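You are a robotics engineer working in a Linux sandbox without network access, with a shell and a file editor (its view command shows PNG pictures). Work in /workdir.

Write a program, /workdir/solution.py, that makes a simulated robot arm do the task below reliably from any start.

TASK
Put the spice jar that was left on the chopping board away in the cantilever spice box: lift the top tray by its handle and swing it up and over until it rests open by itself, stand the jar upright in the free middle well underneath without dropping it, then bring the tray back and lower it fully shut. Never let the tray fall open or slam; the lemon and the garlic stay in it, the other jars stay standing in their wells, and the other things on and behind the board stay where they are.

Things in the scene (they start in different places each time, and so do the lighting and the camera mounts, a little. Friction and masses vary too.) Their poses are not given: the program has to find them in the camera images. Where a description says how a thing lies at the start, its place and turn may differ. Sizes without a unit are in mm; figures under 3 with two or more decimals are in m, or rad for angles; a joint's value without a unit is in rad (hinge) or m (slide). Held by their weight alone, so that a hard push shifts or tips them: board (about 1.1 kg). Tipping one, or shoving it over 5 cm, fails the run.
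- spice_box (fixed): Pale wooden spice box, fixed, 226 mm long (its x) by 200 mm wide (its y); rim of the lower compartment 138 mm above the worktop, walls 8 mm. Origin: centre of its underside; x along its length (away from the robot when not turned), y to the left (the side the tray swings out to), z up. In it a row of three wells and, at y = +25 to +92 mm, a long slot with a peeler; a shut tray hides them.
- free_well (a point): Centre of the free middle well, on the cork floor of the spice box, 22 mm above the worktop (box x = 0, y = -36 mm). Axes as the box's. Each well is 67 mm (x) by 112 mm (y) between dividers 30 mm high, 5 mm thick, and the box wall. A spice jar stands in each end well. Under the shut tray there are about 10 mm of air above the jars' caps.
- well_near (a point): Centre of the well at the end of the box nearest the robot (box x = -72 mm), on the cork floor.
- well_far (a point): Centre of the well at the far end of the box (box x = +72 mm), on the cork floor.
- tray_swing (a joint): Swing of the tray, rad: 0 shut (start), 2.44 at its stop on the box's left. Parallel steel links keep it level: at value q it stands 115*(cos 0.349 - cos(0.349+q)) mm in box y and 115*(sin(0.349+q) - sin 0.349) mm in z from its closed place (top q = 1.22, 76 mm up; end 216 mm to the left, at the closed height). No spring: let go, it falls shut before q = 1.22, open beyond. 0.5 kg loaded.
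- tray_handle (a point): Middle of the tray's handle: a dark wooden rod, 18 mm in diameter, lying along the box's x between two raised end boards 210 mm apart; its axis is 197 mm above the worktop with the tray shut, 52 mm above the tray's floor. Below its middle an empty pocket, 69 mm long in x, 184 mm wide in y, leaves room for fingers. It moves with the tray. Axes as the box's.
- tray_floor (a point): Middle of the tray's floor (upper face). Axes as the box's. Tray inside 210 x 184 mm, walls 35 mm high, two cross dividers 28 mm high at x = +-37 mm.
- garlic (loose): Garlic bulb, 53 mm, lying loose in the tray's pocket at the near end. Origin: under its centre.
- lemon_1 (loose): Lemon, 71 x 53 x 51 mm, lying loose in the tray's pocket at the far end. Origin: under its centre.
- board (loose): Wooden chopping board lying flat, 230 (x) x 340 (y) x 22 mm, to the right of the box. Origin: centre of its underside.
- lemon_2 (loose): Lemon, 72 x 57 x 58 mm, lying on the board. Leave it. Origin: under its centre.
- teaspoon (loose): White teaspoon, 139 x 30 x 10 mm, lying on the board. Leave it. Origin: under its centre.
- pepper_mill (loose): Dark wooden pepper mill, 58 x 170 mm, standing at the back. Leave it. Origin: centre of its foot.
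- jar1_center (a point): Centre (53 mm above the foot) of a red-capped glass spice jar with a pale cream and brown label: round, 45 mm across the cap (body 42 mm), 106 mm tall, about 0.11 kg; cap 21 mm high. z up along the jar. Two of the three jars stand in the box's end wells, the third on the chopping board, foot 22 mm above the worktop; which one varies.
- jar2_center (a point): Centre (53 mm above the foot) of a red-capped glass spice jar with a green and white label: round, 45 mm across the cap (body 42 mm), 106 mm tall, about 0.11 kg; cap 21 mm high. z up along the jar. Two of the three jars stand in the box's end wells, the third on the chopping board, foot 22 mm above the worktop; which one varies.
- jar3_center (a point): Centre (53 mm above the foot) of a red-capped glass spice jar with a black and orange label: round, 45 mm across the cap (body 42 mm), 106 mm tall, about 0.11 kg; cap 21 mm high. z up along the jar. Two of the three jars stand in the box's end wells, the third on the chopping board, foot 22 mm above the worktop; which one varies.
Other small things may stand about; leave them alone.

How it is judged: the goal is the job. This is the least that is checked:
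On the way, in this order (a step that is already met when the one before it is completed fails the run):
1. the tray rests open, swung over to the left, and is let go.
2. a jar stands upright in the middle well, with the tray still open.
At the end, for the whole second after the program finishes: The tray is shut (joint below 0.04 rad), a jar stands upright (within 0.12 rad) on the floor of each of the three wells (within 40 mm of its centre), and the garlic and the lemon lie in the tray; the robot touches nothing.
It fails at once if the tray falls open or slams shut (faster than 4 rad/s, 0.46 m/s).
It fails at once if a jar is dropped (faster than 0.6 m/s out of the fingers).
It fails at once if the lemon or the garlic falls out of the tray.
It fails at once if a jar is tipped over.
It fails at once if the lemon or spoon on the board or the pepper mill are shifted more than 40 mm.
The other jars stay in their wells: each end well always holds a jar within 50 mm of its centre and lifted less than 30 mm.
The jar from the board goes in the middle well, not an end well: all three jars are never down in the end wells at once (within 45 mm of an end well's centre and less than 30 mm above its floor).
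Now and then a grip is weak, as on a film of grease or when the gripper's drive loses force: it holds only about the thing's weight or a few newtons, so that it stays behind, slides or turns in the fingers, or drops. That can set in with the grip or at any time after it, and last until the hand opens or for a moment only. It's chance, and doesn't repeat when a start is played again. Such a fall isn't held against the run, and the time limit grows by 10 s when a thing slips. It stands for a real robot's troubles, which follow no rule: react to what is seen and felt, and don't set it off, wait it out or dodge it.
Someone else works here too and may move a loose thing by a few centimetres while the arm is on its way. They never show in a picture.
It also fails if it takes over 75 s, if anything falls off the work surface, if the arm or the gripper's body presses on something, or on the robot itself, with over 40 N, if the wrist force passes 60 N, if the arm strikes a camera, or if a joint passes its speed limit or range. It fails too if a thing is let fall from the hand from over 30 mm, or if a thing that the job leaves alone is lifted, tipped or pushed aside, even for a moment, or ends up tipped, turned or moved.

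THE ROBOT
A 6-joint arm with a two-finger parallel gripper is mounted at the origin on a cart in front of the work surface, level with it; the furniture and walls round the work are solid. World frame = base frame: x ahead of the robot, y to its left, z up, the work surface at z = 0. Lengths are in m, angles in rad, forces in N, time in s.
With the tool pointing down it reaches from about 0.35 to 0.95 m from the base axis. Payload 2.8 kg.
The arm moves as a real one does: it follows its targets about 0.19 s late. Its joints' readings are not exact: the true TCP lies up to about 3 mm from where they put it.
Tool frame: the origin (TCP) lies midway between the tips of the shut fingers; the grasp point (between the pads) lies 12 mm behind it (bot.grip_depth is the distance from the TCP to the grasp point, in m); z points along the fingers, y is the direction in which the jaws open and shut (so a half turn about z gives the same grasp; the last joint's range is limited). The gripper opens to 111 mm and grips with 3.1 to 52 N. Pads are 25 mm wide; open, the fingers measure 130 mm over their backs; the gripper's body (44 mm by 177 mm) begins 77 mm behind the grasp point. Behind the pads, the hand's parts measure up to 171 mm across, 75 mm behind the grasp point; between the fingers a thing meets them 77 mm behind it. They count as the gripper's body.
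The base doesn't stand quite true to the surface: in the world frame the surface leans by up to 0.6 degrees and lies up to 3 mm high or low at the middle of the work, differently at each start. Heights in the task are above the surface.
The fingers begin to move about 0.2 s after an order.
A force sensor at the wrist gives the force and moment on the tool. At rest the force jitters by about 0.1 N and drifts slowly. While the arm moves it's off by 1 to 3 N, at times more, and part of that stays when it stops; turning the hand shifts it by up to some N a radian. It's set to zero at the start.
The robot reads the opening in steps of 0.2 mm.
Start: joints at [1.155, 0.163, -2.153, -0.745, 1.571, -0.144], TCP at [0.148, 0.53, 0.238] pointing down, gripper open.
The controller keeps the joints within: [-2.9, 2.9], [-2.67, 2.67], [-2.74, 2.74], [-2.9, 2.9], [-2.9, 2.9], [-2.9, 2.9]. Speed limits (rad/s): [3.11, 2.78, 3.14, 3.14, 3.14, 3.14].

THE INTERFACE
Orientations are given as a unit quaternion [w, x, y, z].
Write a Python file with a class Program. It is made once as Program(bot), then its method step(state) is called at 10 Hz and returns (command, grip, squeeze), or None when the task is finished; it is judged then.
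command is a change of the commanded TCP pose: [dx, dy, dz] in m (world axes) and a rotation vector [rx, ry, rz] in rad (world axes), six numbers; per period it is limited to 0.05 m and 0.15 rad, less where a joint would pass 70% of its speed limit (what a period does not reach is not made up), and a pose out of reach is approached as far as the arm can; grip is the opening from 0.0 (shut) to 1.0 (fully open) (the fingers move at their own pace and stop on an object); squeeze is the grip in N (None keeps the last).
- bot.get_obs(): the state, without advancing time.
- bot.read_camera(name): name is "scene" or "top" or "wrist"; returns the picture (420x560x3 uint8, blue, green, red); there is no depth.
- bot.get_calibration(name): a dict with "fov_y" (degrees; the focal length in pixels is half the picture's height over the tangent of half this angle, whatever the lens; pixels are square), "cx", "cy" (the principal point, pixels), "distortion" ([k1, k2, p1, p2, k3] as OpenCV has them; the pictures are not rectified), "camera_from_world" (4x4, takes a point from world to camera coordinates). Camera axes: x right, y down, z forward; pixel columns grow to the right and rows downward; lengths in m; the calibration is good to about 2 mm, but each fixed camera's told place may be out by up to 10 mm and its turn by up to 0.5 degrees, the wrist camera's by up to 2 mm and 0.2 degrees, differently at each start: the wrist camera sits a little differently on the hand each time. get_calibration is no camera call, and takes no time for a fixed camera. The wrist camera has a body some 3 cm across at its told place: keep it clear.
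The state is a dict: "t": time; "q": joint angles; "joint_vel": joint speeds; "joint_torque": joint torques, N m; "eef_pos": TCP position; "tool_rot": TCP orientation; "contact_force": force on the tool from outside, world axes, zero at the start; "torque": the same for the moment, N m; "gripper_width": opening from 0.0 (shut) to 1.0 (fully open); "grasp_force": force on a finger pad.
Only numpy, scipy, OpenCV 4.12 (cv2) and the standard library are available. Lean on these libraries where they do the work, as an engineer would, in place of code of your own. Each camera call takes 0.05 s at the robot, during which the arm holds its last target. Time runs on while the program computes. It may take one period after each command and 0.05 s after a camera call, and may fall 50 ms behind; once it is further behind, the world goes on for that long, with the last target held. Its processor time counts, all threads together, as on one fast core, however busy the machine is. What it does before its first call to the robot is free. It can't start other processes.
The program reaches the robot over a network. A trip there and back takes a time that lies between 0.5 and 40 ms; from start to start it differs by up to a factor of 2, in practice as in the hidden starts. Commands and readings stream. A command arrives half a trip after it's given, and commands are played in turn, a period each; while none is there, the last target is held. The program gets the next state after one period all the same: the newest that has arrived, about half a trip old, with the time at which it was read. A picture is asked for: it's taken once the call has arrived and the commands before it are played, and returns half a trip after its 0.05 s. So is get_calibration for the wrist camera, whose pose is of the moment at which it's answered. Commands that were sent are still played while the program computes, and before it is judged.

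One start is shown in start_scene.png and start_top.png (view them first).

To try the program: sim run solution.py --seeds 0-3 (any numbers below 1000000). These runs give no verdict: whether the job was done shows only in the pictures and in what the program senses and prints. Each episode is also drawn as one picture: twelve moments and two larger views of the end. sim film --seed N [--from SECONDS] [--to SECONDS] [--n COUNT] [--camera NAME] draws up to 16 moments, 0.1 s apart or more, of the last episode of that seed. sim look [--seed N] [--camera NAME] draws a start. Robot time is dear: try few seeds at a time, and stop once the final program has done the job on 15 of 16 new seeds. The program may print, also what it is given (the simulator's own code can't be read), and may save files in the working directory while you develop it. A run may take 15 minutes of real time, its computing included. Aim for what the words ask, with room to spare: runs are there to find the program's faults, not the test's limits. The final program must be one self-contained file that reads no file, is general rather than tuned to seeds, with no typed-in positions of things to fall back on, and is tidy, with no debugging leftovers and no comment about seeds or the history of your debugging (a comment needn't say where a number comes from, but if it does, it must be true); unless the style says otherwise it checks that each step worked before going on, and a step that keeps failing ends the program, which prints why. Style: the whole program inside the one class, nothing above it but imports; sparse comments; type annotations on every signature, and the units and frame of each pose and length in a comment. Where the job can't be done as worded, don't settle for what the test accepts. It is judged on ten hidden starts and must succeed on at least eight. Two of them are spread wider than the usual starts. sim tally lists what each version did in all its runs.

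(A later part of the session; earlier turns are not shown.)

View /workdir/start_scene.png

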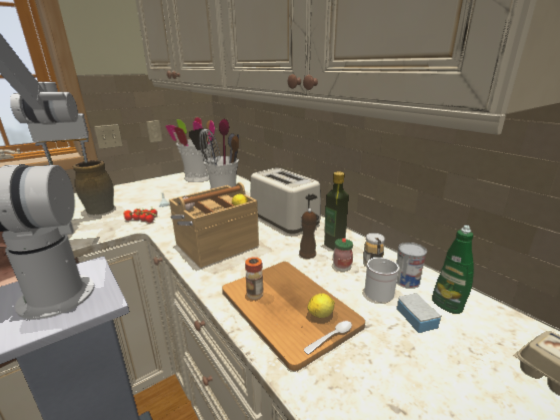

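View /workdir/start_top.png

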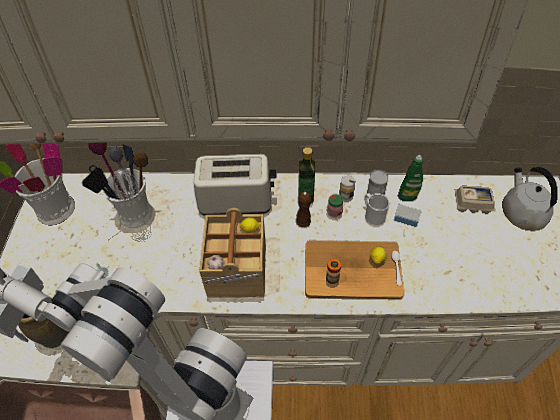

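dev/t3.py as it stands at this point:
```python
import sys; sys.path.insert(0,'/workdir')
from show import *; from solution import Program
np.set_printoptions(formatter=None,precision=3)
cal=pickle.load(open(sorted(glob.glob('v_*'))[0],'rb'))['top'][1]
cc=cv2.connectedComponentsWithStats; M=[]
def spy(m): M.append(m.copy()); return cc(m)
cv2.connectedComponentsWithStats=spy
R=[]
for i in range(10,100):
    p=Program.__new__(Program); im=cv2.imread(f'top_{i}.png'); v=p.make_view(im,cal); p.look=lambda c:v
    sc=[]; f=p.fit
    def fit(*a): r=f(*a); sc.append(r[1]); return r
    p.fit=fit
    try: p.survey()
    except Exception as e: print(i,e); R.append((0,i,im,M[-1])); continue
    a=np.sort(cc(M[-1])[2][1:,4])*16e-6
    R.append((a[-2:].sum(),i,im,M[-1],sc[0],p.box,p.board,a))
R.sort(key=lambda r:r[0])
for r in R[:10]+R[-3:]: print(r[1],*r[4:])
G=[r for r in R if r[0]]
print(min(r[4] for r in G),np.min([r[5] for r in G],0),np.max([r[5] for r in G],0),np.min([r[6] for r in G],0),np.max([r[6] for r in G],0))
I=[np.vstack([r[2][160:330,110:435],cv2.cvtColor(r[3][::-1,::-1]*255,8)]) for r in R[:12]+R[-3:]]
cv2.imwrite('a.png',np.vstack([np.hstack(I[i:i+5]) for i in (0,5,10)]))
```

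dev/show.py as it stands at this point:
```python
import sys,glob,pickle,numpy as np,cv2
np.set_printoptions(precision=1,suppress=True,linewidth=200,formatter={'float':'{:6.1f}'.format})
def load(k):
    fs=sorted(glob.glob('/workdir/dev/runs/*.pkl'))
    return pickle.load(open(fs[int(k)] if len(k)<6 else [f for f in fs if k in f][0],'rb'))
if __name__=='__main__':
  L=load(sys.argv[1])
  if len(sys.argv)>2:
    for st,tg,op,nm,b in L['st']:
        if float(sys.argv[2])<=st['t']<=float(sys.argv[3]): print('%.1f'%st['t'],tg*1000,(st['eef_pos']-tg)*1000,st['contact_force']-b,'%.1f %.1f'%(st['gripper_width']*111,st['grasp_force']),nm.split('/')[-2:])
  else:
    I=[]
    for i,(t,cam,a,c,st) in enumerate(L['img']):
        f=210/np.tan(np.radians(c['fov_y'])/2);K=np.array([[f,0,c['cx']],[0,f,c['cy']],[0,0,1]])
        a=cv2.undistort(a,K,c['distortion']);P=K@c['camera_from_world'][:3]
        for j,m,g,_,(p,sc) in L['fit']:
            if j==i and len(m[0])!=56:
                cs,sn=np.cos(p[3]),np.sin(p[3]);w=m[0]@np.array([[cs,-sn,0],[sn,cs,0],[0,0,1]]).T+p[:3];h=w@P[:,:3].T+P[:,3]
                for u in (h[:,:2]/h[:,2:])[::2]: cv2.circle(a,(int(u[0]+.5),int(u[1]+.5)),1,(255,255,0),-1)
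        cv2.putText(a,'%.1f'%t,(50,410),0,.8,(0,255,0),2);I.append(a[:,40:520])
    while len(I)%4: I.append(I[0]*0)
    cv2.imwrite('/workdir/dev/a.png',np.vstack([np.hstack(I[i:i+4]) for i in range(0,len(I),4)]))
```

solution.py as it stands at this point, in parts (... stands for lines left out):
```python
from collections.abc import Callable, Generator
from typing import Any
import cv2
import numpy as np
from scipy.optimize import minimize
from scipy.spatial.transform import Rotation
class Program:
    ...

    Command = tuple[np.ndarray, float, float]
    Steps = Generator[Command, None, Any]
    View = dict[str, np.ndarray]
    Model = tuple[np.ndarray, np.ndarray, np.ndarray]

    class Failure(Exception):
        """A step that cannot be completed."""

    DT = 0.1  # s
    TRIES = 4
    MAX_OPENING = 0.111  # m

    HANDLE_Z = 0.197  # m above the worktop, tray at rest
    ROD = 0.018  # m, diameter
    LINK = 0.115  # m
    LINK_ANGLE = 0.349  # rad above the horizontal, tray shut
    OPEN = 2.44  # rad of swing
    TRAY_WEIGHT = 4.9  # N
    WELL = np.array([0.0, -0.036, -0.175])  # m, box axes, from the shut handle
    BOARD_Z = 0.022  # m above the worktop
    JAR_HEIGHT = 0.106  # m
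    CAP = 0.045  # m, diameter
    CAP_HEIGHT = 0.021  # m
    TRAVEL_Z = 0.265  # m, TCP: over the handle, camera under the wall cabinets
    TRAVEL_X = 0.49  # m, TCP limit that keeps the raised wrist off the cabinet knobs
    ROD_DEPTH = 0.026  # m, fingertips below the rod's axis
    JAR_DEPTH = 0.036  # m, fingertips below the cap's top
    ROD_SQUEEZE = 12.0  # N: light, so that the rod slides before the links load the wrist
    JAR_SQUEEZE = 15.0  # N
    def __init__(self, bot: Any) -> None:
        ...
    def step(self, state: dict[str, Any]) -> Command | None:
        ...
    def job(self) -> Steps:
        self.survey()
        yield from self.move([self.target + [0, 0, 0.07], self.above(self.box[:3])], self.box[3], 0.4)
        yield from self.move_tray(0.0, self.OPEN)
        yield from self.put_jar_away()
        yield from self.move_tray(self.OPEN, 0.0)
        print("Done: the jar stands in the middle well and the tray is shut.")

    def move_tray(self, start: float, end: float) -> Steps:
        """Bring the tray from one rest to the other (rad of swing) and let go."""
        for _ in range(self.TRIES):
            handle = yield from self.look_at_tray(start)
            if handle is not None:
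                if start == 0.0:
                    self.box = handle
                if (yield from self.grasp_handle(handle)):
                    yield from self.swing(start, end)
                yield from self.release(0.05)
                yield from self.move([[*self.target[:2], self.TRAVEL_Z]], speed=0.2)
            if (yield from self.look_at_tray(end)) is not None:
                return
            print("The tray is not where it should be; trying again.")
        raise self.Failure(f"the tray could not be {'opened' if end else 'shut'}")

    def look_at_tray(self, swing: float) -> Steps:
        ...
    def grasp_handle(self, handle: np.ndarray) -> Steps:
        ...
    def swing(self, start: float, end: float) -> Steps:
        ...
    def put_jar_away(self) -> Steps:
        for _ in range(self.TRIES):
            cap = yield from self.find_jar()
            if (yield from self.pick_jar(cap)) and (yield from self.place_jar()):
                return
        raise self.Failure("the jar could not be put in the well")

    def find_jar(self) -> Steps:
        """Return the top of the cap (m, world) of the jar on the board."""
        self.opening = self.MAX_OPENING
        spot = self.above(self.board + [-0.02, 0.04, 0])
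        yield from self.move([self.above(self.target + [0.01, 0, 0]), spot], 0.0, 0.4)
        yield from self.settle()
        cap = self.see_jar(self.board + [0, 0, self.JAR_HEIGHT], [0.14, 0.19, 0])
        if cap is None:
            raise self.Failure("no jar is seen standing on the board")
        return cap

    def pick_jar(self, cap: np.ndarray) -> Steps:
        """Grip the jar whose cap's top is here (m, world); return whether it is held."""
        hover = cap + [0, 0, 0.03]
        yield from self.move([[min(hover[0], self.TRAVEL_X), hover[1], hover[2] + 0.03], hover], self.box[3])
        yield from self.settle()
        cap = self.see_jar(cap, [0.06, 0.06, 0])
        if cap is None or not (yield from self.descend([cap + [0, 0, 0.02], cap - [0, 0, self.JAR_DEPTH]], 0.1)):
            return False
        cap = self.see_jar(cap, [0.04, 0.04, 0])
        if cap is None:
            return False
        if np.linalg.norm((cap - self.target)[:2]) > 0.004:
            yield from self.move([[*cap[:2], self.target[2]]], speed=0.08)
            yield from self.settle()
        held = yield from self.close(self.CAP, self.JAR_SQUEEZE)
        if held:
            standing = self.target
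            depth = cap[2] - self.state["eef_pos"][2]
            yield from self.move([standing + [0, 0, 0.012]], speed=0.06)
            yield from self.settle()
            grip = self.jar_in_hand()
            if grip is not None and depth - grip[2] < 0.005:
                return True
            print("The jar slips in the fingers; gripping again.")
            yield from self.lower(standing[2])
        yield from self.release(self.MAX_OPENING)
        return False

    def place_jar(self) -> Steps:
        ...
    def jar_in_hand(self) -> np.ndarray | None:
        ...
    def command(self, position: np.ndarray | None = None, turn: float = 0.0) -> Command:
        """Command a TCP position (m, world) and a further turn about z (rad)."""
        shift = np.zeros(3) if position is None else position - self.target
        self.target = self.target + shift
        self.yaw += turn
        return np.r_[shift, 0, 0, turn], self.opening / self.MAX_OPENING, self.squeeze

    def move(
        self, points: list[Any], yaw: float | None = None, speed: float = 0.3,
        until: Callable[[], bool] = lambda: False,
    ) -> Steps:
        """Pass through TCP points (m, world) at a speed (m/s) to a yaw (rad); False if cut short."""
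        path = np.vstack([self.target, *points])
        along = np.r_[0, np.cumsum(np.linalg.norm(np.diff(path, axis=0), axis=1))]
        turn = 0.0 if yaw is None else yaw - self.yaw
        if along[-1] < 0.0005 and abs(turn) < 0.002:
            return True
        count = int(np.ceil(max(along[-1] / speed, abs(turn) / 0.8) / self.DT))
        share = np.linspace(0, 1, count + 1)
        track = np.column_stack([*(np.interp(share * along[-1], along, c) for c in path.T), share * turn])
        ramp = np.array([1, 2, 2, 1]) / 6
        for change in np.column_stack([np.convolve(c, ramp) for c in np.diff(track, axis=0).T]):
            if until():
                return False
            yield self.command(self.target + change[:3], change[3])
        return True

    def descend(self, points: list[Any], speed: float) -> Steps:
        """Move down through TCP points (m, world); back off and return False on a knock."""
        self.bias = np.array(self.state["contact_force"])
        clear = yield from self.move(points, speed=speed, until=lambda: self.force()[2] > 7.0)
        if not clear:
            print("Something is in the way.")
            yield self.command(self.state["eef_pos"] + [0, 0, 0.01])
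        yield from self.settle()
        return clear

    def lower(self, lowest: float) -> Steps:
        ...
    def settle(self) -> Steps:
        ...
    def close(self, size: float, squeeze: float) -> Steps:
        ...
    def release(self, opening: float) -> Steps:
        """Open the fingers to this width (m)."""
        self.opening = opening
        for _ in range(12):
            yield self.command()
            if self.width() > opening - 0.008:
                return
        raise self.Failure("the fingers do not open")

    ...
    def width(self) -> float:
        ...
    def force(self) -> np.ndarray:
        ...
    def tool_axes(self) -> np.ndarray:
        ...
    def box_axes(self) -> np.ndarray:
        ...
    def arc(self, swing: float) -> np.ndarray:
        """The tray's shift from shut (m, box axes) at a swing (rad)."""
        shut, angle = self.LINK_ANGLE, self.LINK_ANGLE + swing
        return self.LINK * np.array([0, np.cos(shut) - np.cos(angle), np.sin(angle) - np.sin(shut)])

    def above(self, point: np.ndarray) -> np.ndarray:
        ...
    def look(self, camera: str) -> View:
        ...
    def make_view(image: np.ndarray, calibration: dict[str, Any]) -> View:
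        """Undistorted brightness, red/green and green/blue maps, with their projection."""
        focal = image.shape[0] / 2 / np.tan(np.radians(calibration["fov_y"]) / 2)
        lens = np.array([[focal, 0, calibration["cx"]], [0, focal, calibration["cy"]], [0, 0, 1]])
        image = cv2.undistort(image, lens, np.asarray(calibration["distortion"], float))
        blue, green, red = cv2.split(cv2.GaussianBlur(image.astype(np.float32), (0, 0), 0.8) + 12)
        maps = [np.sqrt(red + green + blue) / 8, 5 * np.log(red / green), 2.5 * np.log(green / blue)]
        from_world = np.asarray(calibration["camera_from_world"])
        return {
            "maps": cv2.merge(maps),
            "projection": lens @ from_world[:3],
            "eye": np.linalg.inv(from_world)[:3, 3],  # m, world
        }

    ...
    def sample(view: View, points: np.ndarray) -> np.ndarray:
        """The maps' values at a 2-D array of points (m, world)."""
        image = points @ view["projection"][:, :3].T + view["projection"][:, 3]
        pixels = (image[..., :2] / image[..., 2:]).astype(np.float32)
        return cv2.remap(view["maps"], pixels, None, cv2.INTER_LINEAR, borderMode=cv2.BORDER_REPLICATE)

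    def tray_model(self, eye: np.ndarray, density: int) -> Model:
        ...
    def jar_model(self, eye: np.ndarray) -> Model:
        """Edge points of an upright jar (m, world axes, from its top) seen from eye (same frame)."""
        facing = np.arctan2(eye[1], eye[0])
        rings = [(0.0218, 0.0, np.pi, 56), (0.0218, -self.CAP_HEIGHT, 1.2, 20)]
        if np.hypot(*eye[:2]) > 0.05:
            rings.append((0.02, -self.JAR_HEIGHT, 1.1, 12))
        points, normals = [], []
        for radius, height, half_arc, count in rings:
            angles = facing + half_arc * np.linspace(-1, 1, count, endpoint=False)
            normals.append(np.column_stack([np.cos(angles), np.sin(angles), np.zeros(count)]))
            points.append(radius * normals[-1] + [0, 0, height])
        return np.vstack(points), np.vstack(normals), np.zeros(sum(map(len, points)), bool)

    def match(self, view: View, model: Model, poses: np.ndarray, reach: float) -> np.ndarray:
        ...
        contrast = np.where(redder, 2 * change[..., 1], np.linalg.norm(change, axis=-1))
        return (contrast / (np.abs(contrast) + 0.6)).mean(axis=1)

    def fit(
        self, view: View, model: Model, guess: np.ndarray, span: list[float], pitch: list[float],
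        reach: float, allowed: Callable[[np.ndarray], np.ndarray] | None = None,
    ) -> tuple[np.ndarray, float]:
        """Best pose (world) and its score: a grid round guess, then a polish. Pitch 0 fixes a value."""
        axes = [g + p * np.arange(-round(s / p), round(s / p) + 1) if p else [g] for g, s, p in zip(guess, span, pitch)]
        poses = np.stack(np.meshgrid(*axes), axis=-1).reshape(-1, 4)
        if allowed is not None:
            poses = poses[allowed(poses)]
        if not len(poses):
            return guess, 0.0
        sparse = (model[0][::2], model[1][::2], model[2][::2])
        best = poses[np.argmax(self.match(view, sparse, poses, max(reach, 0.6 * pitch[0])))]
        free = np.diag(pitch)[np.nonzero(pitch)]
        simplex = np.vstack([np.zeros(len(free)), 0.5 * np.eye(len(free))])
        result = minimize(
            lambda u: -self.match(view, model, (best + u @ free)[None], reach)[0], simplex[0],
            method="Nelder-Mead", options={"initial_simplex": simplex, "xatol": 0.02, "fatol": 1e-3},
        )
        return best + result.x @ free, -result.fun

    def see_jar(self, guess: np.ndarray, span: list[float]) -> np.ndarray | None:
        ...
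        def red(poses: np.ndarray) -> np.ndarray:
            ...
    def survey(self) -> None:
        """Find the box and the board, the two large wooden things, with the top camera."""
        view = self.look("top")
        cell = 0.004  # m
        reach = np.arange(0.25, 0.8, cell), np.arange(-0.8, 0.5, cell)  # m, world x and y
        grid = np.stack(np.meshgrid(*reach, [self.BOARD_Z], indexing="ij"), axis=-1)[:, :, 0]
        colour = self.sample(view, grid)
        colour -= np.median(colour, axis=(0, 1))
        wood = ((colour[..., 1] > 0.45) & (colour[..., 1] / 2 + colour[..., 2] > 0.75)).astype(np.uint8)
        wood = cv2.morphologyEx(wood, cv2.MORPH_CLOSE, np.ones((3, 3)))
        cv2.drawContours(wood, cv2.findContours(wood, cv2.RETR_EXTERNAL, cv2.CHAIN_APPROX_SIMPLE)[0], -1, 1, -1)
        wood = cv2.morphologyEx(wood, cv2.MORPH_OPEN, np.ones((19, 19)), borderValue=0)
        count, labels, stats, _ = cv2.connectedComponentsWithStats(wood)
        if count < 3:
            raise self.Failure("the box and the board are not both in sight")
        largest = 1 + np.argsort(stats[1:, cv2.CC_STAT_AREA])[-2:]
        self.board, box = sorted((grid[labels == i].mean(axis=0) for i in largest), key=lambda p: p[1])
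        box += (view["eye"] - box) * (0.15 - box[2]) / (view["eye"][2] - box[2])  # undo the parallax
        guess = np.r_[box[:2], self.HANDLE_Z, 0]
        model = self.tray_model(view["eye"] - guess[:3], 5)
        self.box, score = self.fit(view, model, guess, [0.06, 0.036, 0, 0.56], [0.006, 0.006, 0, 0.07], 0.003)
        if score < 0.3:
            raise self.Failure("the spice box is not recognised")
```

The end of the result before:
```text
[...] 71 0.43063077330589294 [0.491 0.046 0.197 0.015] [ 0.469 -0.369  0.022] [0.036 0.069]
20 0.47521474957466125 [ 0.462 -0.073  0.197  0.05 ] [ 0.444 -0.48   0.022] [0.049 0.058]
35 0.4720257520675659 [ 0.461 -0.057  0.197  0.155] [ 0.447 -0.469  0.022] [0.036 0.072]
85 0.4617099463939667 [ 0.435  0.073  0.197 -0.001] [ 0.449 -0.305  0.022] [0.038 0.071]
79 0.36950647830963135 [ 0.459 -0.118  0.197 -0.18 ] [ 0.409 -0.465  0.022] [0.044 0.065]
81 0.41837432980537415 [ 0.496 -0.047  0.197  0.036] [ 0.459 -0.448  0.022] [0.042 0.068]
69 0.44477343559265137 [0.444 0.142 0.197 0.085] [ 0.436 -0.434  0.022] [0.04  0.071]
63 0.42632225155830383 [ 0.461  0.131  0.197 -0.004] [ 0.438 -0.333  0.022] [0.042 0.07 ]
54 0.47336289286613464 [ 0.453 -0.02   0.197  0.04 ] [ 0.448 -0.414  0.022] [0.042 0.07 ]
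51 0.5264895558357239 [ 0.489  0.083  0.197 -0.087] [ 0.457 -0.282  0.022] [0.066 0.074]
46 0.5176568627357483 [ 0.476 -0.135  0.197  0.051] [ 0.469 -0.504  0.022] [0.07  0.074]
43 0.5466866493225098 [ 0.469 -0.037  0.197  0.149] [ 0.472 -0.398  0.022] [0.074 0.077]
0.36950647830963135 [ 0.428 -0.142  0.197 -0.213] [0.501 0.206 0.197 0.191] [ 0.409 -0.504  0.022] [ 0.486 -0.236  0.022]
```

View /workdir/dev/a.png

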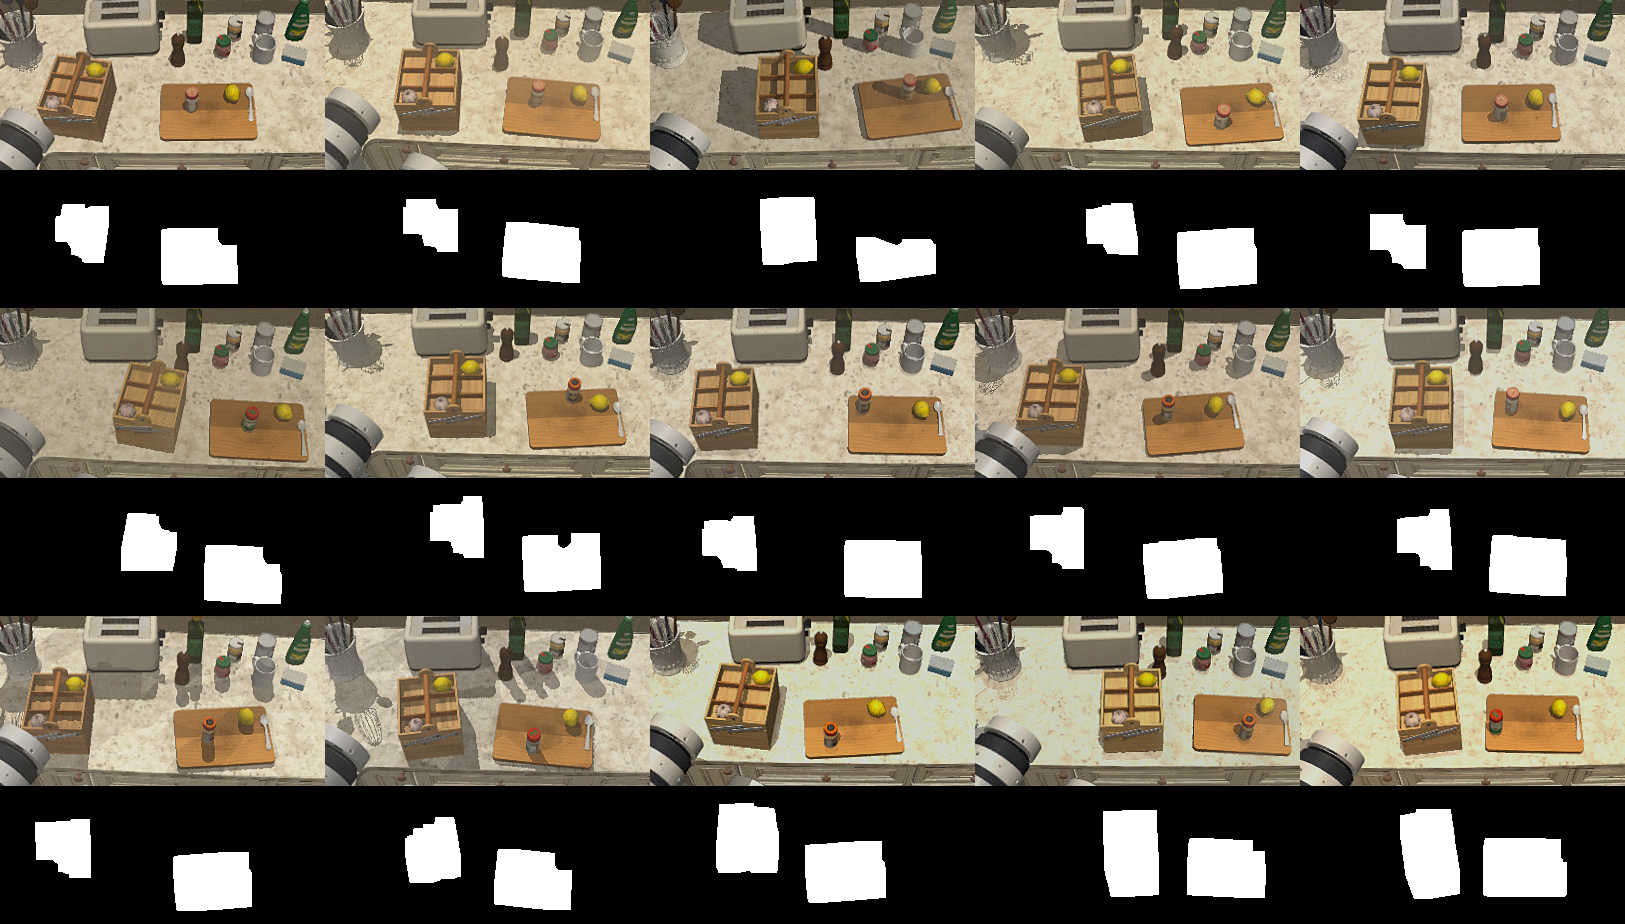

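```bash
cd /workdir; cat > solution.py <<'E'
from collections.abc import Callable, Generator
from typing import Any

import cv2
import numpy as np
from scipy.optimize import minimize
from scipy.spatial.transform import Rotation


class Program:
    """Open the spice box, stand the board's jar in the middle well, shut the box.

    Lengths in m, angles in rad, forces in N. A pose is [x, y, z, yaw].
    The hand always points down, its jaws opening along the box's y.
    """

    Command = tuple[np.ndarray, float, float]
    Steps = Generator[Command, None, Any]
    View = dict[str, np.ndarray]
    Model = tuple[np.ndarray, np.ndarray, np.ndarray]

    class Failure(Exception):
        """A step that cannot be completed."""

    DT = 0.1  # s
    TRIES = 4
    MAX_OPENING = 0.111  # m

    HANDLE_Z = 0.197  # m above the worktop, tray at rest
    ROD = 0.018  # m, diameter
    LINK = 0.115  # m, length
    LINK_ANGLE = 0.349  # rad above the horizontal, tray shut
    SHUT, OPEN = 0.0, 2.44  # rad of swing
    TRAY_WEIGHT = 4.9  # N
    WELL = np.array([0.0, -0.036, -0.175])  # m, box axes: middle well's floor from the shut handle
    BOARD_Z = 0.022  # m above the worktop
    JAR_HEIGHT = 0.106  # m
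    CAP = 0.045  # m, diameter
    CAP_HEIGHT = 0.021  # m

    TRAVEL_Z = 0.265  # m, world: TCP above the handle, camera below the wall cabinets
    TRAVEL_X = 0.49  # m, world: TCP limit that keeps the raised wrist off the cabinet knobs
    ROD_DEPTH = 0.026  # m, fingertips below the rod's axis
    JAR_DEPTH = 0.036  # m, fingertips below the cap's top
    ROD_SQUEEZE = 12.0  # N: light, so that the rod slides before the links overload the wrist
    JAR_SQUEEZE = 15.0  # N

    def __init__(self, bot: Any) -> None:
        self.bot = bot
        self.state = bot.get_obs()
        self.target = np.array(self.state["eef_pos"], float)  # commanded TCP, m, world
        x_axis = Rotation.from_quat(np.roll(self.state["tool_rot"], -1)).apply([1, 0, 0])
        self.yaw = float(np.arctan2(x_axis[1], x_axis[0]))  # commanded, rad, world
        self.opening = self.MAX_OPENING  # commanded, m
        self.squeeze = self.ROD_SQUEEZE  # N
        self.bias = np.zeros(3)  # N, world: the force reading that counts as no load
        self.box = np.zeros(4)  # pose of the shut handle, world
        self.board = np.zeros(3)  # centre of the board's top, m, world
        self.steps = self.job()

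    def step(self, state: dict[str, Any]) -> Command | None:
        self.state = state
        try:
            return next(self.steps, None)
        except self.Failure as failure:
            print(f"Stopped: {failure}.")
            return None

    def job(self) -> Steps:
        self.survey()
        yield from self.locate_box()
        yield from self.move_tray(self.SHUT, self.OPEN)
        yield from self.put_jar_away()
        yield from self.move_tray(self.OPEN, self.SHUT)
        print("Done: the jar stands in the middle well and the tray is shut.")

    # The tray

    def locate_box(self) -> Steps:
        """Refine the surveyed pose of the box with the wrist camera."""
        self.opening = 0.06
        yield from self.move([self.target + [0, 0, 0.07], self.above(self.box)], self.box[3], 0.4)
        for _ in range(self.TRIES):
            yield from self.settle()
            pose = self.see_tray(self.box, [0.09, 0.04, 0, 0.12])
            if pose is not None:
                shift = np.linalg.norm(pose[:2] - self.box[:2])
                self.box = pose
                if shift < 0.03:
                    return
                yield from self.move([self.above(self.box)], self.box[3])
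        raise self.Failure("the wrist camera does not find the tray")

    def move_tray(self, start: float, end: float) -> Steps:
        """Bring the tray from one rest to the other (rad of swing) and let go."""
        for _ in range(self.TRIES):
            handle = yield from self.tray_resting_at(start)
            rest = end
            if handle is not None:
                rest = start
                if (yield from self.grasp_handle(handle)):
                    rest = yield from self.swing(start, end)
                yield from self.release(0.05)
                yield from self.move([self.target + [0, 0, 0.06], self.above(self.target)], speed=0.2)
            if rest == end and (yield from self.tray_resting_at(end)) is not None:
                return
            print("The tray has not arrived; trying again.")
        raise self.Failure(f"the tray could not be {'opened' if end == self.OPEN else 'shut'}")

    def tray_resting_at(self, swing: float) -> Steps:
        """Look for the tray at a swing (rad); return its handle's pose (world) or None."""
        expected = self.box + [*self.box_axes() @ self.arc(swing), 0]
        self.opening = 0.06
        yield from self.move([self.above(expected)], self.box[3])
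        yield from self.settle()
        pose = self.see_tray(expected, [0.012, 0.012, 0, 0.03])
        slack = 0.0035 if swing == self.SHUT else 0.008  # m, height
        return pose if pose is not None and abs(pose[2] - expected[2]) < slack else None

    def grasp_handle(self, handle: np.ndarray) -> Steps:
        """Grip the rod at this pose (world); return whether it is held firmly."""
        grip = handle[:3] - [0, 0, self.ROD_DEPTH]
        if not (yield from self.descend([grip + [0, 0, 0.05], grip], 0.12)):
            return False
        return (yield from self.close(self.ROD, self.ROD_SQUEEZE))

    def swing(self, start: float, end: float) -> Steps:
        """Lead the held tray along its arc; return the rest (rad of swing) it is left at."""
        axes = self.box_axes()
        origin = self.target - axes @ self.arc(start)  # TCP with the tray shut, m, world
        pivot = self.LINK * np.array([0, np.cos(self.LINK_ANGLE), -np.sin(self.LINK_ANGLE)])  # m, box axes
        give = np.zeros(3)  # m, box axes: how far the path has yielded to the links
        goal, swing, rate = end, start, 0.0  # rad, rad, rad/s
        way = np.sign(end - start)
        while (remaining := way * (goal - swing)) > -0.12:
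            spoke = axes.T @ (self.state["eef_pos"] - origin) - give - pivot
            outward = np.array([0, *spoke[1:]]) / np.linalg.norm(spoke[1:])
            ahead = way * np.cross(outward, [1, 0, 0])
            force = axes.T @ self.force() + [0, 0, self.TRAY_WEIGHT]
            if self.width() < self.ROD / 2:
                print("The handle has slipped out of the fingers.")
                return self.OPEN if outward[1] > 0 else self.SHUT
            if remaining < 0.2 and force @ ahead < -4.0:
                yield self.command(self.target + [0, 0, 0.001])
                break
            weak = ahead[2] > 0.3 and not self.holding(self.ROD)
            if goal == end and (weak or force @ ahead < -20.0):
                print(f"The {'grip is weak' if weak else 'tray is blocked'}; setting the tray back.")
                goal, way, rate = start, -way, 0.0
                continue
            for axis in (outward, np.array([1.0, 0, 0])):
                load = force @ axis
                give += axis * 2.5e-5 * (load - np.clip(load, -2, 2))
            give = np.clip(give, -0.006, 0.006)
            rate = min(rate + 0.08, 0.62, np.sqrt(0.07**2 + 1.2 * max(remaining - 0.03, 0)))
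            swing += way * rate * self.DT
            yield self.command(origin + axes @ (self.arc(swing) + give))
        return goal

    # The jar

    def put_jar_away(self) -> Steps:
        placed = self.box[:3] + self.box_axes() @ self.WELL + [0, 0, self.JAR_HEIGHT]  # jar's top, m, world
        top = yield from self.find_jar()
        for _ in range(self.TRIES):
            top = yield from self.approach_jar(top)
            if top is None:
                top = yield from self.find_jar()
                continue
            grip = yield from self.lift_jar(top)
            if grip is None or not (yield from self.raise_jar(placed, grip)):
                yield from self.release(self.MAX_OPENING)
                continue
            if (yield from self.place_jar(placed, grip)):
                return
            top = yield from self.find_jar()
        raise self.Failure("the jar could not be put in the well")

    def find_jar(self) -> Steps:
        """Return the top (m, world) of the jar that stands on the board."""
        self.opening = self.MAX_OPENING
        for side in (0.04, -0.04):
            spot = self.above(self.board + [-0.02, side, 0])
            yield from self.move([[*self.target[:2], max(self.target[2], 0.16)], self.above(self.target), spot], 0.0, 0.4)
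            yield from self.settle()
            top = self.see_jar(self.board + [0, 0, self.JAR_HEIGHT], [0.14, 0.19, 0])
            if top is not None:
                return top
        raise self.Failure("no jar is seen standing on the board")

    def approach_jar(self, top: np.ndarray) -> Steps:
        """Bring the open fingers round the jar last seen here; return its top (m, world) or None."""
        hover = top + [0, 0, 0.03]
        if self.target[2] < hover[2]:
            via = [*self.target[:2], hover[2]]
        else:
            via = [min(hover[0], self.TRAVEL_X), hover[1], hover[2] + 0.03]
        yield from self.move([via, hover], self.box[3], 0.25)
        yield from self.settle()
        top = self.see_jar(top, [0.07, 0.07, 0])
        if top is None:
            return None
        if np.linalg.norm(top[:2] - hover[:2]) > 0.01:
            yield from self.move([top + [0, 0, 0.03]], speed=0.2)
            yield from self.settle()
            top = self.see_jar(top, [0.07, 0.07, 0])
        if top is None or not (yield from self.descend([top + [0, 0, 0.02], top - [0, 0, self.JAR_DEPTH]], 0.1)):
            return None
        top = self.see_jar(top, [0.036, 0.03, 0.006])
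        if top is not None and np.linalg.norm(top[:2] - self.target[:2]) > 0.004:
            yield from self.move([[*top[:2], self.target[2]]], speed=0.08)
            yield from self.settle()
        return top

    def lift_jar(self, top: np.ndarray) -> Steps:
        """Grip the jar (top in m, world), lift it a little; return its top from the TCP or None."""
        if not (yield from self.close(self.CAP, self.JAR_SQUEEZE)):
            print("The jar is not held firmly; gripping again.")
            return None
        standing = self.target
        depth = top[2] - self.state["eef_pos"][2]
        yield from self.move([standing + [0, 0, 0.012]], speed=0.06)
        yield from self.settle()
        grip = self.jar_in_hand()
        if grip is not None and depth - grip[2] < 0.003 and self.holding(self.CAP):
            return grip
        print("The jar slips in the fingers; gripping again.")
        yield from self.lower(standing[2] - 0.003)
        return None

    def raise_jar(self, placed: np.ndarray, grip: np.ndarray) -> Steps:
        """Raise the jar clear of the box, or set it back if the grip fails; return which."""
        low = self.target
        high = [min(low[0], self.TRAVEL_X), low[1], placed[2] - grip[2] + 0.155]
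        if (yield from self.move([high], speed=0.2, until=lambda: not self.holding(self.CAP))):
            return True
        print("The grip on the jar has failed; going back.")
        if self.width() > self.CAP / 2:
            yield from self.descend([low], 0.15)
            yield from self.lower(low[2] - 0.015)
        return False

    def place_jar(self, placed: np.ndarray, grip: np.ndarray) -> Steps:
        """Carry the jar (top at grip from the TCP) until its top is at placed (m, world); verify."""
        high = self.target[2]
        for _ in range(self.TRIES):
            yield from self.move([[*self.target[:2], high], [*(placed - grip)[:2], high]], speed=0.25)
            yield from self.settle()
            if self.width() < self.CAP / 2:
                print("The jar has slipped out of the fingers.")
                break
            seen = self.jar_in_hand()
            grip = grip if seen is None else seen
            down = placed - grip  # TCP with the jar on the floor, m, world
            yield from self.descend([[*down[:2], high - 0.01], down + [0, 0, 0.005]], 0.14)
            yield from self.lower(down[2] - 0.008)
            seen = self.jar_in_hand()
            if self.state["eef_pos"][2] + (grip if seen is None else seen)[2] < placed[2] + 0.008:
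                break
            print("The jar has not reached the floor of the well; aiming again.")
        else:
            raise self.Failure("the jar does not go down into the well")
        yield from self.release(0.068)
        yield from self.move([[*self.target[:2], max(self.target[2], 0.19)], self.above(placed)], speed=0.2)
        yield from self.settle()
        top = self.see_jar(placed, [0.016, 0.04, 0.012])
        return top is not None and abs(top[2] - placed[2]) < 0.012

    def jar_in_hand(self) -> np.ndarray | None:
        """The held jar's top from the TCP (m, world axes), or None if it is not seen."""
        if self.width() < self.CAP / 2:
            return None
        tcp = np.array(self.state["eef_pos"])
        top = self.see_jar(tcp + [0, 0, self.JAR_DEPTH - 0.014], [0.008, 0.008, 0.021])
        return None if top is None else top - tcp

    # Motion

    def command(self, position: np.ndarray | None = None, turn: float = 0.0) -> Command:
        """Command a TCP position (m, world) and a further turn about z (rad)."""
        shift = np.zeros(3) if position is None else position - self.target
        self.target = self.target + shift
        self.yaw += turn
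        return np.r_[shift, 0, 0, turn], self.opening / self.MAX_OPENING, self.squeeze

    def move(
        self, points: list[Any], yaw: float | None = None, speed: float = 0.3,
        until: Callable[[], bool] | None = None,
    ) -> Steps:
        """Pass through TCP points (m, world) at a speed (m/s) to a yaw (rad); False if cut short."""
        path = np.vstack([self.target, *points])
        along = np.r_[0, np.cumsum(np.linalg.norm(np.diff(path, axis=0), axis=1))]
        turn = 0.0 if yaw is None else yaw - self.yaw
        if along[-1] < 0.0005 and abs(turn) < 0.002:
            return True
        count = int(np.ceil(max(along[-1] / speed, abs(turn) / 0.8) / self.DT))
        share = np.linspace(0, 1, count + 1)
        track = np.column_stack([*(np.interp(share * along[-1], along, c) for c in path.T), share * turn])
        ramp = np.array([1, 2, 2, 1]) / 6
        for change in np.column_stack([np.convolve(c, ramp) for c in np.diff(track, axis=0).T]):
            if until is not None and until():
                return False
            yield self.command(self.target + change[:3], change[3])
        return True

    def settle(self) -> Steps:
        for _ in range(8):
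            before = np.array(self.state["eef_pos"])
            yield self.command()
            now = self.state["eef_pos"]
            if np.linalg.norm(now - before) < 0.0006 and np.linalg.norm(now - self.target) < 0.003:
                return

    def descend(self, points: list[Any], speed: float) -> Steps:
        """Move down through TCP points (m, world); back off and return False on a knock."""
        self.bias = np.array(self.state["contact_force"])
        clear = yield from self.move(points, speed=speed, until=lambda: self.force()[2] > 8.0)
        if not clear:
            print("Something is in the way.")
            yield self.command(self.target + np.clip(self.state["eef_pos"] + [0, 0, 0.005] - self.target, -0.04, 0.04))
        yield from self.settle()
        return clear

    def lower(self, lowest: float) -> Steps:
        """Creep down until the held jar stands, the TCP at most to this height (m, world)."""
        self.bias = np.array(self.state["contact_force"])
        while self.target[2] > lowest:
            if self.force()[2] > 3.0:
                yield self.command(self.target + [0, 0, 0.0015])
                break
            yield self.command(self.target - [0, 0, 0.0008])
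        yield self.command()

    def close(self, size: float, squeeze: float) -> Steps:
        """Shut the fingers on a thing of this size (m); return whether it is held firmly."""
        self.opening, self.squeeze = 0.0, squeeze
        self.bias = np.array(self.state["contact_force"])
        for count in range(16):
            before = self.width()
            yield self.command()
            if count > 3 and abs(self.width() - before) < 0.0005:
                break
        yield self.command()
        return self.holding(size)

    def release(self, opening: float) -> Steps:
        """Open the fingers to this width (m)."""
        self.opening = opening
        for _ in range(20):
            yield self.command()
            if self.width() > opening - 0.008:
                return
        raise self.Failure("the fingers do not open")

    # Readings and geometry

    def width(self) -> float:
        """The gap between the pads, m."""
        return self.state["gripper_width"] * self.MAX_OPENING

    def holding(self, size: float) -> bool:
        """Whether the pads press as ordered on a thing of this size (m)."""
        return abs(self.width() - size) < 0.005 and self.state["grasp_force"] > 0.5 * self.squeeze

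    def force(self) -> np.ndarray:
        """The load on the tool, N, world axes."""
        return self.state["contact_force"] - self.bias

    def box_axes(self) -> np.ndarray:
        return Rotation.from_euler("z", self.box[3]).as_matrix()

    def arc(self, swing: float) -> np.ndarray:
        """The tray's shift from shut (m, box axes) at a swing (rad)."""
        shut, angle = self.LINK_ANGLE, self.LINK_ANGLE + swing
        return self.LINK * np.array([0, np.cos(shut) - np.cos(angle), np.sin(angle) - np.sin(shut)])

    def above(self, point: np.ndarray) -> np.ndarray:
        """The TCP position (m, world) at travel height over a point (m, world)."""
        return np.array([min(point[0], self.TRAVEL_X), point[1], self.TRAVEL_Z])

    # Vision

    def survey(self) -> None:
        """Find the box and the board, the two large wooden things, with the top camera."""
        view = self.look("top")
        xs, ys = np.arange(0.25, 0.8, 0.004), np.arange(-0.8, 0.5, 0.004)  # m, world: the worktop in reach
        grid = np.stack(np.meshgrid(xs, ys, [self.BOARD_Z], indexing="ij"), axis=-1)[:, :, 0]
        colour = self.sample(view, grid)
        colour -= np.median(colour, axis=(0, 1))
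        wood = ((colour[..., 1] > 0.25) & (colour[..., 1] / 2 + colour[..., 2] > 0.5)).astype(np.uint8)
        wood = cv2.morphologyEx(wood, cv2.MORPH_CLOSE, np.ones((3, 3)))
        outlines, _ = cv2.findContours(wood, cv2.RETR_EXTERNAL, cv2.CHAIN_APPROX_SIMPLE)
        cv2.drawContours(wood, outlines, -1, 1, cv2.FILLED)
        wood = cv2.morphologyEx(wood, cv2.MORPH_OPEN, np.ones((19, 19)), borderValue=0)
        count, labels, stats, _ = cv2.connectedComponentsWithStats(wood)
        if count < 3:
            raise self.Failure("the box and the board are not both in sight")
        largest = 1 + np.argsort(stats[1:, cv2.CC_STAT_AREA])[-2:]
        self.board, box = sorted((grid[labels == i].mean(axis=0) for i in largest), key=lambda p: p[1])
        box += (view["eye"] - box) * (0.15 - box[2]) / (view["eye"][2] - box[2])  # undo the parallax
        guess = np.r_[box[:2], self.HANDLE_Z, 0]  # pose, world
        model = self.tray_model(view["eye"] - guess[:3], 5)
        self.box, score = self.fit(view, model, guess, [0.06, 0.042, 0, 0.56], [0.006, 0.006, 0, 0.07], 0.003)
        if score < 0.25:
            raise self.Failure("the spice box is not recognised")

    def see_tray(self, guess: np.ndarray, span: list[float]) -> np.ndarray | None:
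        """The handle's pose (world) within span (m, rad) of the guessed pose, or None."""
        view = self.look("wrist")
        pose = guess
        for reach in (span, [0, 0, 0, 0]):
            model = self.tray_model(view["eye"] - pose[:3], 8)
            pose, score = self.fit(view, model, pose, reach, [0.004, 0.004, 0.004, 0.03], 0.0012)
        return pose if score > 0.38 else None

    def see_jar(self, guess: np.ndarray, span: list[float]) -> np.ndarray | None:
        """The top of an upright jar (m, world) within span (m, world axes) of guess, or None."""
        view = self.look("wrist")
        pose = np.r_[guess, 0]
        circle = self.jar_model(np.array([0, 0, 1.0]))

        def red(poses: np.ndarray) -> np.ndarray:
            ring = self.sample(view, poses[:, None, :3] + 0.85 * circle[0][::7])
            return np.median(ring[..., 1] - ring[..., 2], axis=1) > 0.45

        if max(span) > 0.05:
            pose, _ = self.fit(view, circle, pose, [*span, 0], [0.003, 0.003, 0, 0], 0.001, red)
            span = [0.012, 0.012, 0.009]
        model = self.jar_model(view["eye"] - pose[:3])
        pose, score = self.fit(view, model, pose, [*span, 0], [0.002, 0.002, 0.003, 0], 0.001, red)
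        return pose[:3] if score > 0.5 else None

    def look(self, camera: str) -> View:
        return self.make_view(self.bot.read_camera(camera), self.bot.get_calibration(camera))

    @staticmethod
    def make_view(image: np.ndarray, calibration: dict[str, Any]) -> View:
        """Undistorted brightness, red/green and green/blue maps, with their projection."""
        focal = image.shape[0] / 2 / np.tan(np.radians(calibration["fov_y"]) / 2)
        lens = np.array([[focal, 0, calibration["cx"]], [0, focal, calibration["cy"]], [0, 0, 1]])
        image = cv2.undistort(image, lens, np.asarray(calibration["distortion"], float))
        blue, green, red = cv2.split(cv2.GaussianBlur(image.astype(np.float32), (0, 0), 0.8) + 12)
        maps = [np.sqrt(red + green + blue) / 8, 5 * np.log(red / green), 2.5 * np.log(green / blue)]
        from_world = np.asarray(calibration["camera_from_world"])
        return {
            "maps": cv2.merge(maps),
            "projection": lens @ from_world[:3],
            "eye": np.linalg.inv(from_world)[:3, 3],  # m, world
        }

    @staticmethod
    def sample(view: View, points: np.ndarray) -> np.ndarray:
        """The maps' values at a 2-D array of points (m, world)."""
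        image = points @ view["projection"][:, :3].T + view["projection"][:, 3]
        pixels = (image[..., :2] / image[..., 2:]).astype(np.float32)
        return cv2.remap(view["maps"], pixels, None, cv2.INTER_LINEAR, borderMode=cv2.BORDER_REPLICATE)

    def tray_model(self, eye: np.ndarray, density: int) -> Model:
        """Edge points (m, box axes, from the handle) seen from eye, normals, and which bound dark wood."""
        edges = []
        flank = np.cross([1, 0, 0], eye)
        flank /= np.linalg.norm(flank)
        rim, divider = -0.017, -0.024  # m, heights from the handle
        for side in (-1, 1):
            offset = side * flank * self.ROD / 2
            edges.append((offset + [-0.09, 0, 0], offset + [0.09, 0, 0], -side * flank, True, 3))
            for x, y in ((0.113, 0.1), (0.105, 0.092)):
                edges.append(([-0.1, side * y, rim], [0.1, side * y, rim], [0, 1, 0], False, 2))
                for half in (-1, 1):
                    edges.append(([side * x, half * 0.04, rim], [side * x, half * 0.09, rim], [1, 0, 0], False, 1))
            away = np.sign(side * 0.037 - eye[0])
            x = side * 0.037 + away * 0.002
            for half in (-1, 1):
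                edges.append(([x, half * 0.025, divider], [x, half * 0.08, divider], [-away, 0, 0], True, 1))
        starts, ends, normals, dark, weights = zip(*edges)
        counts = density * np.array(weights)
        points = np.vstack([np.linspace(a, b, n) for a, b, n in zip(starts, ends, counts)])
        return points, np.repeat(normals, counts, axis=0), np.repeat(dark, counts)

    def jar_model(self, eye: np.ndarray) -> Model:
        """Edge points of an upright jar (m, world axes, from its top) seen from eye (same frame)."""
        rings = [(0.0218, 0.0, np.pi, 56)]  # radius and height (m), half of the arc in sight (rad), points
        if np.hypot(*eye[:2]) > 0.025:
            rings.append((0.0218, -self.CAP_HEIGHT, 1.2, 20))
        if np.hypot(*eye[:2]) > 0.05:
            rings.append((0.02, -self.JAR_HEIGHT, 1.1, 12))
        points, normals = [], []
        for radius, height, half_arc, count in rings:
            angles = np.arctan2(eye[1], eye[0]) + half_arc * np.linspace(-1, 1, count, endpoint=False)
            normals.append(np.column_stack([np.cos(angles), np.sin(angles), np.zeros(count)]))
            points.append(radius * normals[-1] + [0, 0, height])
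        return np.vstack(points), np.vstack(normals), np.zeros(sum(map(len, points)), bool)

    def match(self, view: View, model: Model, poses: np.ndarray, probe: float) -> np.ndarray:
        """Contrast (at most 1) between the sides of a model's edges, probe (m) off, at each pose (world)."""
        points, normals, dark = model
        cos, sin = np.cos(poses[:, 3:]), np.sin(poses[:, 3:])
        sides = []
        for x, y, z in ((points + probe * normals).T, (points - probe * normals).T):
            turned = np.stack(np.broadcast_arrays(cos * x - sin * y, sin * x + cos * y, z), axis=-1)
            sides.append(self.sample(view, turned + poses[:, None, :3]))
        change = sides[0] - sides[1]
        contrast = np.where(dark, 2 * change[..., 1], np.linalg.norm(change, axis=-1))
        return (contrast / (np.abs(contrast) + 0.6)).mean(axis=1)

    def fit(
        self, view: View, model: Model, guess: np.ndarray, span: list[float], pitch: list[float],
        probe: float, allowed: Callable[[np.ndarray], np.ndarray] | None = None,
    ) -> tuple[np.ndarray, float]:
        """Best pose (world) and its score: a grid round guess, then a polish. Pitch 0 fixes a value."""
        axes = [g + p * np.arange(-round(s / p), round(s / p) + 1) if p else [g] for g, s, p in zip(guess, span, pitch)]
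        poses = np.stack(np.meshgrid(*axes), axis=-1).reshape(-1, 4)
        if allowed is not None:
            poses = poses[allowed(poses)]
        if not len(poses):
            return guess, 0.0
        sparse = (model[0][::2], model[1][::2], model[2][::2])
        best = poses[np.argmax(self.match(view, sparse, poses, max(probe, 0.6 * pitch[0])))]
        free = np.diag(pitch)[np.nonzero(pitch)]
        simplex = np.vstack([np.zeros(len(free)), 0.5 * np.eye(len(free))])
        result = minimize(
            lambda u: -self.match(view, model, (best + u @ free)[None], probe)[0], simplex[0],
            method="Nelder-Mead", options={"initial_simplex": simplex, "xatol": 0.02, "fatol": 1e-3},
        )
        return best + result.x @ free, -result.fun
E
cd dev; python3 t3.py; cat > t4.py <<'E'
import sys; sys.path.insert(0,'/workdir')
from show import *; from solution import Program
import time
np.set_printoptions(formatter=None,precision=4)
p=Program.__new__(Program)
f=p.fit; sc=[]
def fit(*a): r=f(*a); sc.append(round(float(r[1]),2)); return r
p.fit=fit
for k in range(5):
    L=load(str(k))
    for t,cam,a,c,st in L['img'][1:]:
        v=p.make_view(a,c); p.look=lambda c:v; p.state=st
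        if abs(p.width()-.044)<.003:
            t0=time.time(); print(k,round(t,1),p.jar_in_hand(),sc[-1],round(time.time()-t0,3))
    # negatives: no jar there / no tray there
    t,cam,a,c,st=L['img'][2]; v=p.make_view(a,c); p.look=lambda c:v
    box=[r for j,m,g,_,r in L['fit'] if j==1][0][0]; p.box=box
    print('empty well',p.see_jar(box[:3]+p.box_axes()@p.WELL+[0,0,.106],[.016,.04,.012]),sc[-1])
    t,cam,a,c,st=L['img'][-3]; v=p.make_view(a,c); p.look=lambda c:v
    print('tray gone',p.see_tray(box,[.012,.012,0,.03]),sc[-1])
E
python3 t4.py
```

View /workdir/dev/a.png

```text
70 0.4277682304382324 [ 0.473 -0.026  0.197  0.175] [ 0.461 -0.366  0.022] [0.057 0.072]
35 0.472016304731369 [ 0.461 -0.056  0.197  0.155] [ 0.448 -0.469  0.022] [0.057 0.074]
71 0.43090784549713135 [0.492 0.046 0.197 0.016] [ 0.469 -0.37   0.022] [0.059 0.071]
49 0.46313753724098206 [0.464 0.145 0.197 0.012] [ 0.452 -0.447  0.022] [0.06  0.072]
81 0.4186027944087982 [ 0.496 -0.047  0.197  0.036] [ 0.459 -0.455  0.022] [0.059 0.073]
96 0.4463502764701843 [ 0.496  0.023  0.197 -0.046] [ 0.461 -0.387  0.022] [0.062 0.071]
45 0.49596527218818665 [0.441 0.132 0.197 0.123] [ 0.434 -0.255  0.022] [0.06  0.072]
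25 0.4755975008010864 [ 0.48  -0.114  0.197 -0.035] [ 0.472 -0.459  0.022] [0.059 0.073]
54 0.47318702936172485 [ 0.453 -0.02   0.197  0.037] [ 0.446 -0.423  0.022] [0.058 0.075]
72 0.4548770487308502 [ 0.455 -0.131  0.197 -0.113] [ 0.45  -0.476  0.022] [0.06  0.073]
76 0.43843263387680054 [0.47  0.106 0.197 0.079] [ 0.462 -0.4    0.022] [0.078 0.082]
24 0.5357147455215454 [ 0.496 -0.028  0.197 -0.011] [ 0.456 -0.468  0.022] [0.079 0.082]
91 0.4805346429347992 [ 0.49   0.003  0.197 -0.062] [ 0.469 -0.342  0.022] [0.079 0.083]
0.36955127120018005 [ 0.428 -0.142  0.197 -0.214] [0.501 0.206 0.197 0.186] [ 0.412 -0.513  0.022] [ 0.486 -0.24   0.022]
0 18.8 [-0.0041  0.0022  0.0349] 0.7 0.019
0 19.7 [-0.0039  0.0022  0.0351] 0.7 0.017
0 22.6 [-0.0039  0.0022  0.0355] 0.71 0.021
empty well None 0.29
tray gone None 0.21
1 20.8 [-0.0004  0.0021  0.0356] 0.76 0.022
1 23.6 [0.0003 0.0022 0.0369] 0.75 0.016
empty well None 0.22
tray gone None 0.22
2 21.0 [0.0002 0.0002 0.0369] 0.69 0.016
2 29.8 [-0.0001  0.0003  0.0362] 0.69 0.017
2 32.7 [0.0002 0.0004 0.0367] 0.69 0.017
empty well None 0.2
tray gone None 0.2
3 21.3 [-0.0013  0.0018  0.0339] 0.72 0.016
3 23.7 [-0.0012  0.0018  0.0342] 0.75 0.018
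empty well None 0.19
tray gone None 0.21
4 20.5 [0.0015 0.0024 0.0376] 0.73 0.019
4 29.3 [0.0017 0.0025 0.0373] 0.73 0.017
4 31.9 [0.0007 0.003  0.0362] 0.73 0.018
empty well None 0.21
tray gone None 0.17
```

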